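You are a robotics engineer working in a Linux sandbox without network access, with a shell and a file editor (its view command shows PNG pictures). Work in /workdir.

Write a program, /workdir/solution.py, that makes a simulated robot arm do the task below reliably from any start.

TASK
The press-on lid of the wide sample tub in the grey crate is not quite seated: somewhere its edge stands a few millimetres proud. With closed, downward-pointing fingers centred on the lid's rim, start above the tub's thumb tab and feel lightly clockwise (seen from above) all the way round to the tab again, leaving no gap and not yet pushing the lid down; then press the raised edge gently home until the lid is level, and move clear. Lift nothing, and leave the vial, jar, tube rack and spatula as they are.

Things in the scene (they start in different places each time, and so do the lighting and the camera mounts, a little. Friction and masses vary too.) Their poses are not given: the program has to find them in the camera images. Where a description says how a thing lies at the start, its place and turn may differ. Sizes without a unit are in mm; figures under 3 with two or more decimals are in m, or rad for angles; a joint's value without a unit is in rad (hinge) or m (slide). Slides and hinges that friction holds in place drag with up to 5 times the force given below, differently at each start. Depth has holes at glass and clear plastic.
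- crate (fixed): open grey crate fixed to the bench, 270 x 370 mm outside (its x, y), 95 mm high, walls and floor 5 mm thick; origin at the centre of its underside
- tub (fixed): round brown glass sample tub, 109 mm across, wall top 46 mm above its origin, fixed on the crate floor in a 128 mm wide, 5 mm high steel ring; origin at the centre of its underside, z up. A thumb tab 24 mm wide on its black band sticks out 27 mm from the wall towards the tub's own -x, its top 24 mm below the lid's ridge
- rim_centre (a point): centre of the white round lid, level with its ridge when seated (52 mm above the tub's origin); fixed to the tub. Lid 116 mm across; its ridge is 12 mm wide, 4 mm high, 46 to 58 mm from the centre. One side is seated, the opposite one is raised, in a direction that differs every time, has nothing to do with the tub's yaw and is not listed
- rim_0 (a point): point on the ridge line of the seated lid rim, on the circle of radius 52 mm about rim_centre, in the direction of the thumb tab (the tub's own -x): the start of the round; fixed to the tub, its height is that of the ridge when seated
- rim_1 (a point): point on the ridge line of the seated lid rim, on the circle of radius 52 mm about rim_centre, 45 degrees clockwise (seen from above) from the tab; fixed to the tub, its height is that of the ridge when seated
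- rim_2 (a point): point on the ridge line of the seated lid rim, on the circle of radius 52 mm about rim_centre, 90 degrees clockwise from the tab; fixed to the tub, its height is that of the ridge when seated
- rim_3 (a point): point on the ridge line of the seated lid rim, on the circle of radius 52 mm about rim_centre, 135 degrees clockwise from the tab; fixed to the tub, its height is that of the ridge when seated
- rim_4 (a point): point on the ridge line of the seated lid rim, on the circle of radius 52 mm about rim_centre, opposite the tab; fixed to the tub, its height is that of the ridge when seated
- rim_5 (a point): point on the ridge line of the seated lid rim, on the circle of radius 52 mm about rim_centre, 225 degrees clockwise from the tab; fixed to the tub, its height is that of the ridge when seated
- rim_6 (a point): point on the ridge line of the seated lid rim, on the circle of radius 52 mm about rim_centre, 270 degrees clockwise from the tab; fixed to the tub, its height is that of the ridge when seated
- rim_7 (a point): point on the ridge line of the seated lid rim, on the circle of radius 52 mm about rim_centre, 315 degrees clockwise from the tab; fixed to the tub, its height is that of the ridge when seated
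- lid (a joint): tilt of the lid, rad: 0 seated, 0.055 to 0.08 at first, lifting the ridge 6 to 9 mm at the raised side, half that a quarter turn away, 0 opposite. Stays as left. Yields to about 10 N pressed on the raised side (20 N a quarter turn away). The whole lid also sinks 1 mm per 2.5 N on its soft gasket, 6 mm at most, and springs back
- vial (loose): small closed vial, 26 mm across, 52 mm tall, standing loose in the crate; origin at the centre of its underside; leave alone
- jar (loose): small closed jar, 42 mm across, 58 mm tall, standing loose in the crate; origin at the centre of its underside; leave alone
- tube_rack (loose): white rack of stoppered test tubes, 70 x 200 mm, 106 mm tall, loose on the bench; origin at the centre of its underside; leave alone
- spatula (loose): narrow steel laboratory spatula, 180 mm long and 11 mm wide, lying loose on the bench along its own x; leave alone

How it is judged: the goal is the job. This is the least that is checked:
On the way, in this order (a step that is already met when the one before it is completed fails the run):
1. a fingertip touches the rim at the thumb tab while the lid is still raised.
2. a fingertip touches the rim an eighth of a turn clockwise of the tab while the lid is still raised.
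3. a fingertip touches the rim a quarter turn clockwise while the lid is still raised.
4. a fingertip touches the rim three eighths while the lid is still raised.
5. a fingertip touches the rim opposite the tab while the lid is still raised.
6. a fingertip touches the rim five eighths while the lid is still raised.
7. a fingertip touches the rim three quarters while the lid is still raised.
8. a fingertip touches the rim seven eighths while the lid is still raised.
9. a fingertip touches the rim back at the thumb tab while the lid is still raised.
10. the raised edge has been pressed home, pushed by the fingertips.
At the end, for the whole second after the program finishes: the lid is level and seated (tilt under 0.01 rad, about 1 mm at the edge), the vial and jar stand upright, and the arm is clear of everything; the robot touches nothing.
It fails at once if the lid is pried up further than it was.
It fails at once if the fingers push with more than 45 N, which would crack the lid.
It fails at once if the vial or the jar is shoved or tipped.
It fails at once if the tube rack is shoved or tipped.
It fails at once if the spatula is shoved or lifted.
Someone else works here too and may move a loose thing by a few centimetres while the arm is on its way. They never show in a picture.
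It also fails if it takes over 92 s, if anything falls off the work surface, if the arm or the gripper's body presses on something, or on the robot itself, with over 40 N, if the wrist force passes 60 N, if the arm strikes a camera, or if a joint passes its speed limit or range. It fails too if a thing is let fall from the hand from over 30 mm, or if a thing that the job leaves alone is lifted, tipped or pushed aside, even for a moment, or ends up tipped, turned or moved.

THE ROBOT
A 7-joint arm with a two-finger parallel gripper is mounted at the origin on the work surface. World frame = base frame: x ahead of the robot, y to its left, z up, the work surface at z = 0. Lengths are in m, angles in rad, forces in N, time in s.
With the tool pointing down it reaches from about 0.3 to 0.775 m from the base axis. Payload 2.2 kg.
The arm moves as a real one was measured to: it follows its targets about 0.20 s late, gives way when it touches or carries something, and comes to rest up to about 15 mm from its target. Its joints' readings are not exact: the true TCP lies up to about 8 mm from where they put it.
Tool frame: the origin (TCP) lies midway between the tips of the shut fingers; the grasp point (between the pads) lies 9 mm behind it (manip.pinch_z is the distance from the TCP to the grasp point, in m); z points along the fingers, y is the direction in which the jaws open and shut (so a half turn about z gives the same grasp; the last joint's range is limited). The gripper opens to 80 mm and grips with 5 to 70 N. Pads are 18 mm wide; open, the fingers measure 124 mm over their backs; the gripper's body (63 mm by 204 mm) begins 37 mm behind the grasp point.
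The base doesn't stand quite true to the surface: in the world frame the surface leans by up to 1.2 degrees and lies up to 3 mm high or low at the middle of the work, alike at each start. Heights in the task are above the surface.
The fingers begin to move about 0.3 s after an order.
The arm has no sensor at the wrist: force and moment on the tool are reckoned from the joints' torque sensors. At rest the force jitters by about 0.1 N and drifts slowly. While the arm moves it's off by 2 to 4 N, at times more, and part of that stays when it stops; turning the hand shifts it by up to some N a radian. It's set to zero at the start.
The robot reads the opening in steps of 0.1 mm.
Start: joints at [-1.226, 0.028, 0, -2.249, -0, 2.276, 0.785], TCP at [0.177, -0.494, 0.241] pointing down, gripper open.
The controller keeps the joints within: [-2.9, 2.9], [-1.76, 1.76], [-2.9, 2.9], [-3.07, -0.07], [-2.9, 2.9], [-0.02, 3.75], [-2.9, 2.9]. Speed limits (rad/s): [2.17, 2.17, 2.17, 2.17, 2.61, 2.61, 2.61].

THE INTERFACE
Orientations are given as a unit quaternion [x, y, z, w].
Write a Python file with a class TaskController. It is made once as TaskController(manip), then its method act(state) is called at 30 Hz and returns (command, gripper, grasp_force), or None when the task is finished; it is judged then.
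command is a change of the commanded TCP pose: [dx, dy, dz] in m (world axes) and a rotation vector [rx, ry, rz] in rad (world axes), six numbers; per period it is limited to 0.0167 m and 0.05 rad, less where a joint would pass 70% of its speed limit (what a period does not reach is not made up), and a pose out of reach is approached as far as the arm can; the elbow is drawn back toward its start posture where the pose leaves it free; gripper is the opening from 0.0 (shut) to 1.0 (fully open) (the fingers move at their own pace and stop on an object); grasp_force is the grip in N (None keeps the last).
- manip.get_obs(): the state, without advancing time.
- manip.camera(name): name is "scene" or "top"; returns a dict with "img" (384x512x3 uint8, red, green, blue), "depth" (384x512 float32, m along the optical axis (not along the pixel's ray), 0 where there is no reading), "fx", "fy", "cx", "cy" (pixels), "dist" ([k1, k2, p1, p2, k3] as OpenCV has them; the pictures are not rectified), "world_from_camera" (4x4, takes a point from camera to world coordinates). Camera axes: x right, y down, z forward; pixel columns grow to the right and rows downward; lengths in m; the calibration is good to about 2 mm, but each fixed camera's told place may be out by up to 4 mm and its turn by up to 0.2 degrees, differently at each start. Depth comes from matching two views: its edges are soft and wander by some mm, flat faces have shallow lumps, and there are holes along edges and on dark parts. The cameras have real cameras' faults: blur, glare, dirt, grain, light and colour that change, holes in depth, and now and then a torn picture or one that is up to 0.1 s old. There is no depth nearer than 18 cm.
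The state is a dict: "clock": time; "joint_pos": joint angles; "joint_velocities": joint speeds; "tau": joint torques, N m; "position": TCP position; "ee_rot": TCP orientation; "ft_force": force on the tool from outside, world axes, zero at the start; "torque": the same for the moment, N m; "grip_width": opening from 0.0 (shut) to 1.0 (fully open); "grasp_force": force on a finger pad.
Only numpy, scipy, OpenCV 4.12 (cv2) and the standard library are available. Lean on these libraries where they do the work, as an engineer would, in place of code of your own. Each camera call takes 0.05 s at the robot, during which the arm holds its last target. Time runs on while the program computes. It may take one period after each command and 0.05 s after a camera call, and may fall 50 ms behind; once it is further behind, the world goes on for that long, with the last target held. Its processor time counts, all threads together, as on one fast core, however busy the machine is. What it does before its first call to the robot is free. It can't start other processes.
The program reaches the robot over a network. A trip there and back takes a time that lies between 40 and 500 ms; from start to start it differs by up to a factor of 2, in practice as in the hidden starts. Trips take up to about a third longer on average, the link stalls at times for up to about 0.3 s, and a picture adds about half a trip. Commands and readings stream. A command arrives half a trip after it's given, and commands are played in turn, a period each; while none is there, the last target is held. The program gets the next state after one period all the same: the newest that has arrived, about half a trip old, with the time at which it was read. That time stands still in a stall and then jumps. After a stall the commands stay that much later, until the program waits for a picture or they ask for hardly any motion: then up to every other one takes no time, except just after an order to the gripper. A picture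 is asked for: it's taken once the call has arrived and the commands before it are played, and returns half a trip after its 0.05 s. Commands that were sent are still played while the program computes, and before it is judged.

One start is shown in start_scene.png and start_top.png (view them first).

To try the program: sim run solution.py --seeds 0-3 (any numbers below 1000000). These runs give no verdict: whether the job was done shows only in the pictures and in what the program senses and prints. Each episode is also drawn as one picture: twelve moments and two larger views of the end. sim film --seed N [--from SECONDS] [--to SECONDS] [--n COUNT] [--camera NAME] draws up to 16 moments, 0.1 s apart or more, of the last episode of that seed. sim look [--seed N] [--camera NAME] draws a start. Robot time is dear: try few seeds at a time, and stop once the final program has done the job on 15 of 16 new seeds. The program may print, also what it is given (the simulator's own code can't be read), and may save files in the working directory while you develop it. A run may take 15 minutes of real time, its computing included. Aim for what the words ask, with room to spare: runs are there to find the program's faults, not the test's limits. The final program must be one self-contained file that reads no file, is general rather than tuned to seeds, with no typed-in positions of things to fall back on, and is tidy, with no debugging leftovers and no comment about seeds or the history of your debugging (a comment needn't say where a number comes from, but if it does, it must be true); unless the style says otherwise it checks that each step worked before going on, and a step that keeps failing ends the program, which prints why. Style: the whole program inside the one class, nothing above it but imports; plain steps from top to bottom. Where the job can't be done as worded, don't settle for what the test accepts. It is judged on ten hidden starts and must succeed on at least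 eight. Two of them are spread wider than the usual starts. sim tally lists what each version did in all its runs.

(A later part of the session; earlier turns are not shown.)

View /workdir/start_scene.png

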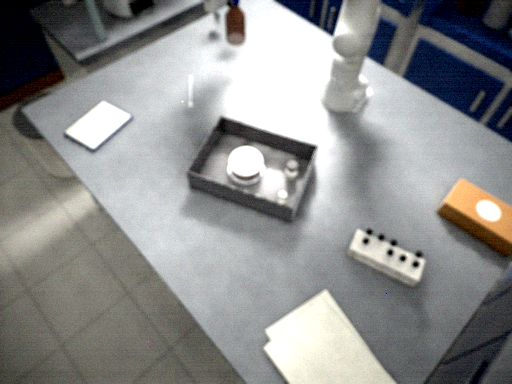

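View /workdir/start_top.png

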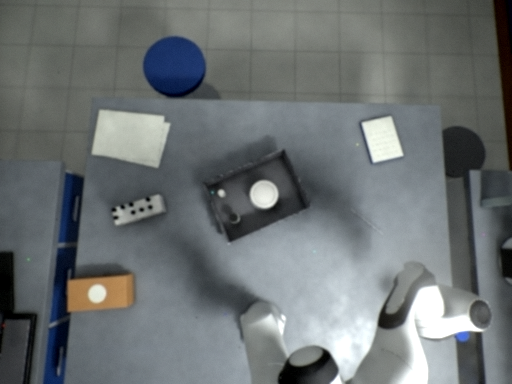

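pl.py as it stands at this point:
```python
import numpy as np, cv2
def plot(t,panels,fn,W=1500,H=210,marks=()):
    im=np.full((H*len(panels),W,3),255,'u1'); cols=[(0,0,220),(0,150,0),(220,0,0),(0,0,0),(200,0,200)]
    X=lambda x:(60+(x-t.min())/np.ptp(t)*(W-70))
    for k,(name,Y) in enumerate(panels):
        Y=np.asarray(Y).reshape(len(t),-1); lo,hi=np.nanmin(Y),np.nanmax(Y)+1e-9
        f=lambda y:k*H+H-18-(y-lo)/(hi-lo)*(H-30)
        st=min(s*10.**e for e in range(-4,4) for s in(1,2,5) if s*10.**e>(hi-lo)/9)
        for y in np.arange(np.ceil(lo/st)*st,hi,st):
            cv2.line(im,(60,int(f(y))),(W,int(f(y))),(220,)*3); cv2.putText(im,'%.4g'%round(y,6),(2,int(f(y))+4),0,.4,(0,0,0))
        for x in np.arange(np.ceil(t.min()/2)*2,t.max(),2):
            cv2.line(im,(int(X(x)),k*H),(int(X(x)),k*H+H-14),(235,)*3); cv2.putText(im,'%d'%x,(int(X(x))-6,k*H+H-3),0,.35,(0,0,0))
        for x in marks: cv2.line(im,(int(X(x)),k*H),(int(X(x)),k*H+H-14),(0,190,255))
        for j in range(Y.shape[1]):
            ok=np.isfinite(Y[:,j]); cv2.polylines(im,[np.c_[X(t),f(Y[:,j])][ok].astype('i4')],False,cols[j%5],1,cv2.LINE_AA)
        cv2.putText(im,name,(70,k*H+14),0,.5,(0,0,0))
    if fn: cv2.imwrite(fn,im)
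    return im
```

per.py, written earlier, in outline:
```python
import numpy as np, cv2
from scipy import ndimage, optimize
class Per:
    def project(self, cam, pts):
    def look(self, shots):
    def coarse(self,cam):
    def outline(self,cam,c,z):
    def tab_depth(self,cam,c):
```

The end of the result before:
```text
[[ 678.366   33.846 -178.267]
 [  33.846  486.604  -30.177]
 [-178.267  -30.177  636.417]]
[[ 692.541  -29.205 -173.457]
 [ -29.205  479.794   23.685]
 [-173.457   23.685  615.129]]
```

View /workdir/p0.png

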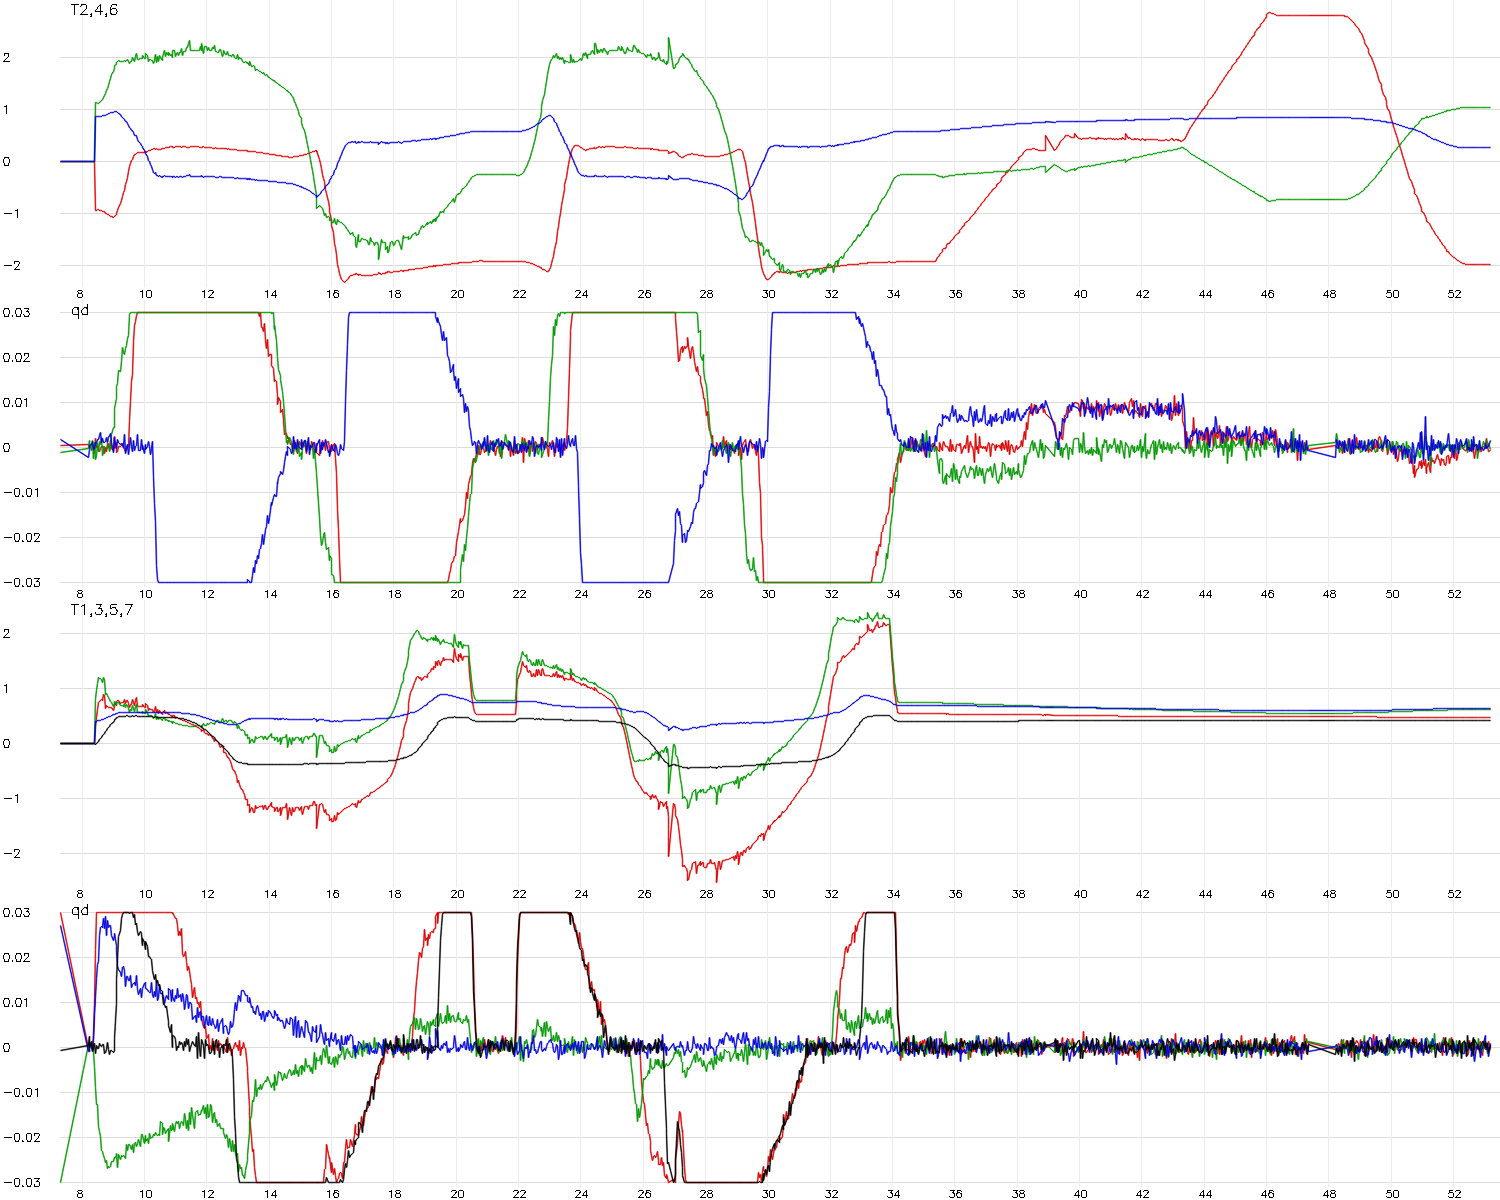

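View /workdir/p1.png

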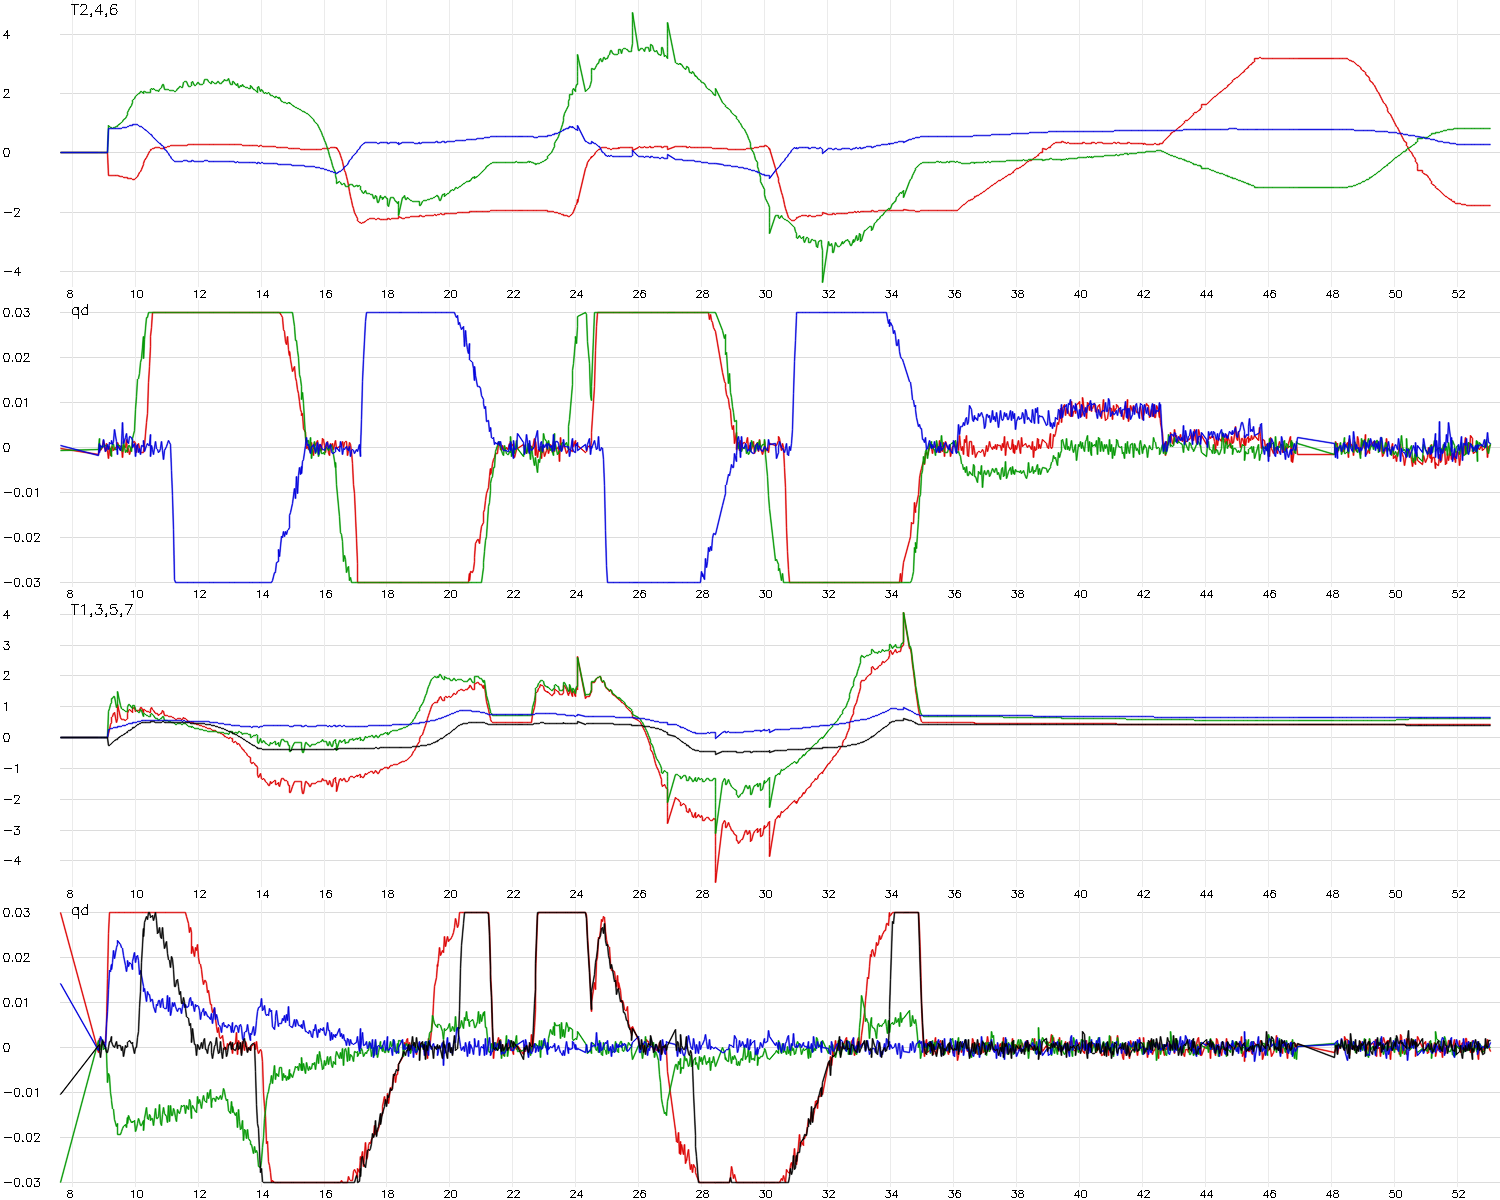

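```bash
cd /workdir; cat > head.py <<'E'
import numpy as np, pickle, sys, cv2
from scipy.spatial.transform import Rotation as R
E
sed -n '2,/^if __name__/p' per.py | sed '$d' >> head.py; cat >> head.py <<'E'
class Base(Per):
    def __init__(s,m):
        s.m=m; s.g=s.run(); s.log=[]; s.cmd=None; s.ph=0; s.pics={}; s.sgn=np.zeros(7); s.trim=np.zeros(3); s.push=np.zeros(3)
    def act(s,st):
        s.st=st; s.p=st['position']
        if s.cmd is None: s.cmd=st['position'].copy(); s.rot=R.from_quat(st['ee_rot']); s.goal=s.cmd.copy(); s.down=s.rot
        try: p,r=next(s.g)
        except StopIteration:
            pickle.dump(dict(log=np.array(s.log),pics=s.pics,c=s.c,z0=s.z0,a0=s.a0,f0=s.f0),open('/workdir/logs/%s_%d.pkl'%(s.name,s.c[0]*1e4),'wb')); print(s.c); return None
        d=np.r_[p-s.cmd,(r*s.rot.inv()).as_rotvec()]; s.cmd=p.copy(); s.rot=r
        s.log.append(np.r_[st['clock'],s.ph,s.cmd,st['position'],st['ft_force'],st['torque'],st['ee_rot'],st['joint_pos'],st['joint_velocities'],st['tau'],s.goal,s.push])
        return d,0.,20.
    def jac(s):
        T=np.eye(4); ax=[];og=[]
        for (a,d,al),t in zip([(0,.333,0),(0,0,-1),(0,.316,1),(.0825,0,1),(-.0825,.384,-1),(0,0,1),(.088,0,1)],s.st['joint_pos']):
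            c,n=np.cos(t),np.sin(t); ca,sa=1-abs(al),al
            T=T@np.array([[c,-n,0,a],[n*ca,c*ca,-sa,-d*sa],[n*sa,c*sa,ca,d*ca],[0,0,0,1]]); ax.append(T[:3,2]);og.append(T[:3,3])
        ax=np.array(ax); return np.vstack([np.cross(ax,s.p-np.array(og)).T,ax.T])
    def drive(s,goal,way,push=(0,0,0)):
        J=s.jac(); s.goal=np.array(goal); s.push=np.array(push,float); n=np.linalg.norm(way)
        if n>1e-9:
            k=[0,1,3,5,6]; qd=np.zeros(7); qd[k]=np.linalg.lstsq(J[:,k],np.r_[way/n,0,0,0],rcond=None)[0]
            s.sgn+=.25*(np.tanh(qd/.2)-s.sgn)
        tau=np.array([0,-.87,0,.5,0,0,0])+np.array([.5,1.13,0,.75,0,.62,.38])*s.sgn+J[:3].T@s.push
        K=J.T@np.diag([400,400,400,15,15,15.])@J+np.diag([40,30,50,25,35,25,10.])
        off=J@np.linalg.solve(K,tau)
        return s.goal+off[:3]+s.trim, R.from_rotvec(off[3:])*s.down
    def move(s,p,T,r=None):
        p0=s.goal.copy(); r0=s.down; w=np.zeros(3) if r is None else (r*r0.inv()).as_rotvec(); n=int(T*30)
        for i in range(1,n+1):
            u=i/n; u=u*u*(3-2*u); s.down=R.from_rotvec(w*u)*r0; yield s.drive(p0+(p-p0)*u,p-p0)
    def wait(s,T):
        for i in range(int(T*30)): yield s.drive(s.goal,np.zeros(3),s.push)
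    def snap(s,n): s.pics[n]=dict(st=s.st,**{k:[s.m.camera(k) for _ in range(3)] for k in('top','scene')})
    def feel(s,xy,way,F,mu=.4):
        z=s.goal[2]+.15*(s.p[2]-s.goal[2]); z=max(z,s.z0+.04); w=np.array(way,float); w/=max(np.linalg.norm(w),1e-9)
        return s.drive(np.r_[xy,z],w,np.r_[mu*F*w[:2],-F])
    def land(s,F):
        s.f0=s.st['ft_force'].copy()
        while s.p[2]-s.goal[2]<.008 and s.goal[2]>s.z0+.035: yield s.drive(s.goal-[0,0,.006/30],np.array([0,0,-1.]))
        s.goal[2]=s.p[2]
        for i in range(30): yield s.feel(s.goal[:2],[0,0,-1],F)
E
cat head.py - > ex2.py <<'E'
class TaskController(Base):
    name='e2'
    def run(s):
        s.snap('start'); cam=s.look(s.pics['start']['top']); c0,_=s.coarse(cam); z0=cam['plane']@[*c0,1]
        c,_,_=s.outline(cam,c0,z0+.057); a0=np.radians(s.tab_depth(cam,c)[0].argmax()); s.c=c; s.z0=z0; s.a0=a0
        u=lambda a:np.array([np.cos(a),np.sin(a)])
        s.ph=1; yield from s.move(np.r_[c,z0+.2],3,R.from_quat([1,0,0,0]))
        yield from s.move(np.r_[c+[.02,0],z0+.075],1.5); yield from s.wait(.8)
        s.ph=2; yield from s.land(3)
        for k in range(4):
            d=u(k*np.pi/2); s.ph=3; p0=s.goal[:2].copy(); p1=c+.022*d
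            for i in range(45): yield s.feel(p0+(p1-p0)*(i+1)/45,np.r_[p1-p0,0],3)
            s.ph=10+k
            for i in range(90): yield s.feel(p1+d*.026*(i+1)/90,np.r_[d,0],3)
        s.ph=4; p0=s.goal[:2].copy()
        for i in range(30): yield s.feel(p0-d*.02*(i+1)/30,np.r_[-d,0],3)
        yield from s.move(s.goal+[0,0,.02],.7); yield from s.move(np.r_[c+.052*u(a0),z0+.078],1.2); yield from s.wait(.8)
        s.ph=5; yield from s.land(3.5)
        s.ph=6; N=480; H=[]
        for i in range(N+30):
            a=a0-2*np.pi*(i+1)/N; yield s.feel(c+.052*u(a),np.r_[u(a-np.pi/2),0],3.5)
            r=s.p[:2]-c; H.append([*r,1,s.p[2]])
        H=np.array(H); pl=np.linalg.lstsq(H[:,:3],H[:,3],rcond=None)[0]; print(pl,cam['plane']); g=pl[:2]-cam['plane'][:2]; a=np.arctan2(g[1],g[0])
        s.ph=7; yield from s.move(s.goal+[0,0,.02],.7); yield from s.move(np.r_[c+.052*u(a),z0+.078],1.2); yield from s.wait(.8)
        yield from s.land(3.5)
        s.ph=8
        for F in np.r_[np.linspace(3.5,22,150),np.linspace(22,3.5,60)]: yield s.feel(s.goal[:2],[0,0,-1],F)
        for i in range(30): yield s.feel(s.goal[:2],[0,0,-1],3.5)
        s.ph=9; yield from s.move(s.goal+[0,0,.1],1.5)
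E
sim run ex2.py --seeds 0-1
cat > p2.py <<'E'
import pickle,glob,sys,os
from pl import *
from scipy.spatial.transform import Rotation as R
for n,f in enumerate(sorted(glob.glob('logs/%s*'%sys.argv[1]),key=os.path.getmtime)):
    d=pickle.load(open(f,'rb')); L=d['log']; L=L[L[:,1]>1][:-30]; t=L[:,0]; print(n,f)
    o=np.r_[d['c'],d['z0']]; P=(L[:,5:8]-o)*1e3; G=(L[:,39:42]-o)*1e3
    plot(t,[('xy',np.c_[P[:,:2],G[:,:2]]),('r',np.c_[np.hypot(*P[:,:2].T),np.hypot(*G[:,:2].T)].clip(25,60)),('z pos,goal',np.c_[P[:,2],G[:,2]].clip(40,72)),('Fz, push',np.c_[L[:,10]-d['f0'][2],-L[:,44]].clip(-2,10)),('F',L[:,8:11]-d['f0']),('rot',(R.from_quat(L[:,14:18])*R.from_quat([1,0,0,0])).as_rotvec())],'p%d.png'%n,W=1900,marks=t[1:][np.diff(L[:,1])!=0])
E
python3 p2.py e2
```

View /workdir/p0.png

View /workdir/p1.png

```text
seed 0: ran (73.28 s)
  peaks (forces smoothed over 0.04 s; joint_speed as a share of its limit): {'wrist_N': 23.56, 'joint_speed': 0.22}
  printed:
    [-0.07215579 -0.0069977   0.06476874] [-0.00555563 -0.00276015  0.00518548]
    [ 0.62651563 -0.0761097 ]
seed 1: ran (72.93 s)
  peaks (forces smoothed over 0.04 s; joint_speed as a share of its limit): {'wrist_N': 23.18, 'joint_speed': 0.26}
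  printed:
    [0.05505005 0.01708539 0.06279345] [-0.00694366  0.00131885  0.00267032]
    [0.60054392 0.10840818]
seed 0 drawn, picture: /workdir/pics/film_12_0.png
seed 1 drawn, picture: /workdir/pics/film_12_1.png
2 run
0 logs/e2_6265.pkl
1 logs/e2_6005.pkl
```

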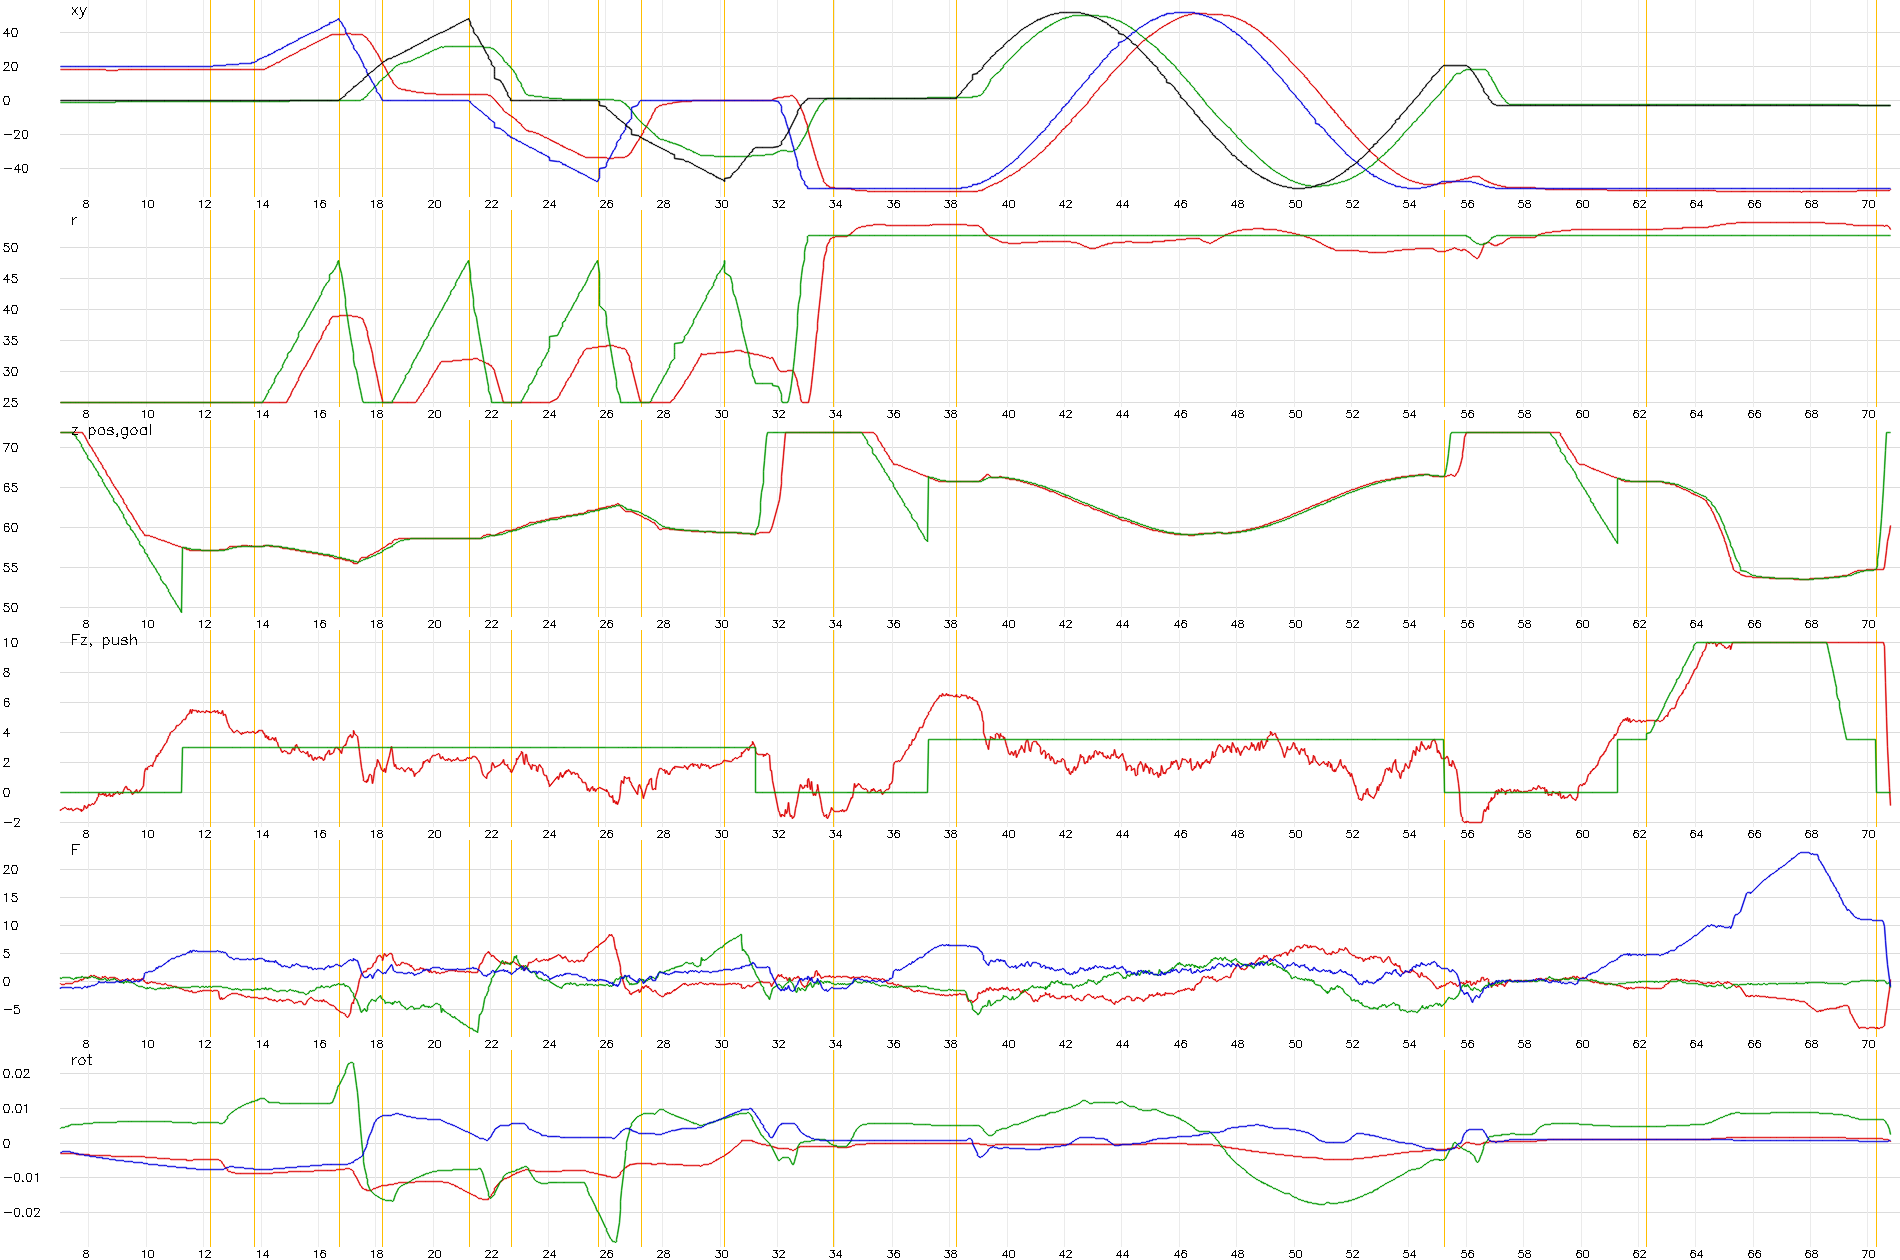

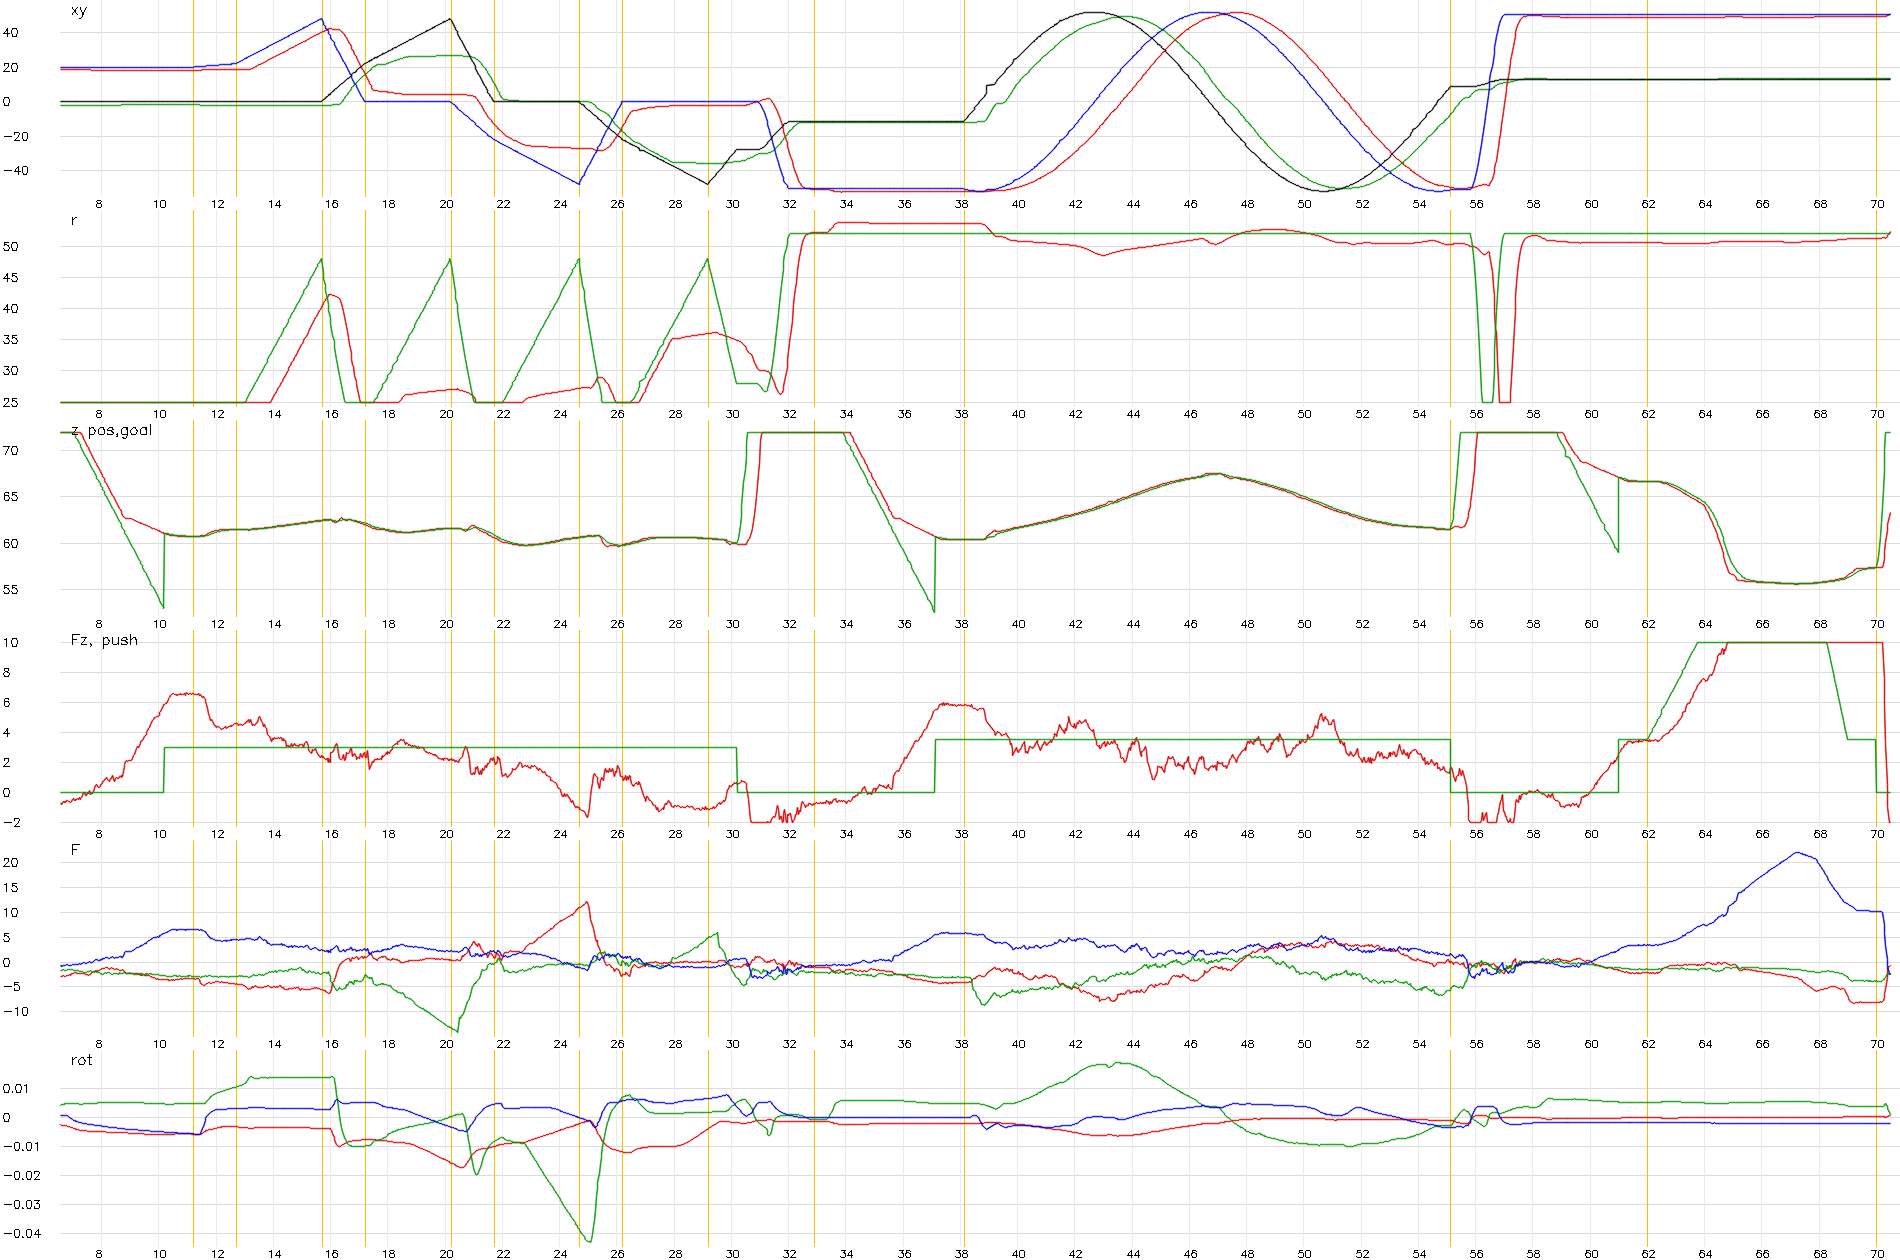

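```bash
cd /workdir; cat > cr.py <<'E'
import numpy as np,cv2,glob,pickle
from scipy import optimize
from per import Per
def crate(cam,c,lo=.07):
    P=cam['pts']; P=P[(P[:,2]>lo)&(P[:,2]<.105)]; r=np.linalg.norm(P[:,:2]-c,axis=1); P=P[(r>.075)&(r<.36)]
    half=np.array([.1325,.1825])
    def res(q,P):
        cs,sn=np.cos(q[2]),np.sin(q[2]); return (abs((P[:,:2]-q[:2])@[[cs,-sn],[sn,cs]])-half).max(1)
    best=None; S=P[::max(1,len(P)//300)]
    for a in np.radians(np.arange(-90,90,20)):
        f=optimize.least_squares(res,[*c,a],args=(S,),loss='cauchy',f_scale=.02,max_nfev=12)
        if best is None or f.cost<best.cost: best=f
    f=optimize.least_squares(res,best.x,args=(P,),loss='cauchy',f_scale=.005)
    P=P[abs(f.fun)<.015]; cs,sn=np.cos(f.x[2]),np.sin(f.x[2]); Q=(P[:,:2]-f.x[:2])@[[cs,-sn],[sn,cs]]
    w=(abs(Q)-half).argmax(1); out=[]
    for k in(0,1):
        for s in(1,-1):
            m=(w==k)&(Q[:,k]*s>0); out.append((round(1e3*(Q[m,k].mean()*s-half[k]),1),m.sum()))
    return f.x,out,np.c_[Q,P[:,2]]
if __name__=='__main__':
  p=Per(); import time
  for f in sorted(glob.glob('data/c*.pkl')):
    d=pickle.load(open(f,'rb')); print(f)
    for k in('top','scene'):
        cam=p.look(d[k][:3]); c0,s=p.coarse(cam); z0=cam['plane']@[*c0,1]
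        c,r,e=p.outline(cam,c0,z0+.057);t=time.process_time()
        q,o,Q=crate(cam,c); cs,sn=np.cos(q[2]),np.sin(q[2])
        print('  %5s'%k,(q[:2]*1e3).round(1),np.degrees(q[2]).round(2),'lid in crate',((c-q[:2])@[[cs,-sn],[sn,cs]]*1e3).round(1),[(float(a),int(b)) for a,b in o],round(time.process_time()-t,2))
E
python3 cr.py
```

```text
data/c0_346481.pkl
    top [577.   48.9] -0.84 lid in crate [-18.  -56.4] [(0.5, 192), (0.5, 16), (0.5, 37), (0.5, 48)] 0.02
  scene [576.7  52.9] -0.46 lid in crate [-15.6 -55.6] [(-0.8, 308), (-0.1, 320), (-0.9, 248), (0.5, 310)] 0.03
data/c1_333209.pkl
    top [595.   44.2] 5.78 lid in crate [  2.4 -42.7] [(-0.2, 192), (-1.2, 24), (-1.3, 28), (-0.4, 73)] 0.02
  scene [589.1  49. ] 5.93 lid in crate [  3.8 -43.8] [(0.1, 314), (1.3, 372), (-0.5, 235), (1.0, 259)] 0.03
data/c2_323511.pkl
    top [589.  164.1] 20.98 lid in crate [ -9.1 -56.3] [(0.2, 203), (-0.5, 29), (1.3, 34), (1.7, 41)] 0.03
  scene [592.3 158.2] 20.9 lid in crate [ -8.8 -57.3] [(-0.2, 468), (1.4, 446), (-1.2, 11), (0.4, 240)] 0.03
data/c3_338379.pkl
    top [625.8 -39. ] -18.65 lid in crate [ 12.5 -35. ] [(-0.0, 215), (-0.9, 97), (0.1, 60), (0.3, 45)] 0.03
  scene [617.2 -38. ] -18.22 lid in crate [ 12.4 -35.9] [(-2.7, 11), (-0.1, 156), (-0.6, 346), (1.3, 310)] 0.03
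data/c4_324188.pkl
    top [577.1 -66.3] -7.8 lid in crate [  4.  -58.3] [(-0.3, 186), (-1.6, 31), (-0.5, 4), (-0.2, 86)] 0.02
  scene [580.4 -62.2] -6.83 lid in crate [  6.4 -62. ] [(-0.1, 142), (0.8, 295), (-1.6, 302), (0.1, 302)] 0.03
data/c5_360420.pkl
    top [542.5  60.9] 4.78 lid in crate [ 19.7 -47.8] [(0.3, 170), (-2.1, 5), (1.0, 54), (0.9, 51)] 0.02
  scene [546.   61.6] 4.58 lid in crate [ 19.8 -48.8] [(-0.3, 354), (1.2, 399), (-0.8, 235), (0.5, 270)] 0.03
data/c6_332362.pkl
    top [578.4  46.7] -19.96 lid in crate [-19.  -58.2] [(0.1, 181), (-2.2, 10), (-0.3, 102), (-1.9, 6)] 0.03
  scene [579.9  45. ] -20.22 lid in crate [-16.4 -60.3] [(-2.2, 29), (-0.2, 235), (-1.2, 327), (0.3, 321)] 0.03
data/c7_320690.pkl
    top [645.2  -3.9] -26.02 lid in crate [ -7.2 -36.3] [(-0.2, 207), (-1.6, 56), (-0.1, 98), (-0.8, 3)] 0.03
  scene [643.   -2.8] -25.01 lid in crate [ -6.7 -40.1] [(-3.8, 8), (-0.2, 123), (-1.6, 360), (0.1, 364)] 0.03
```

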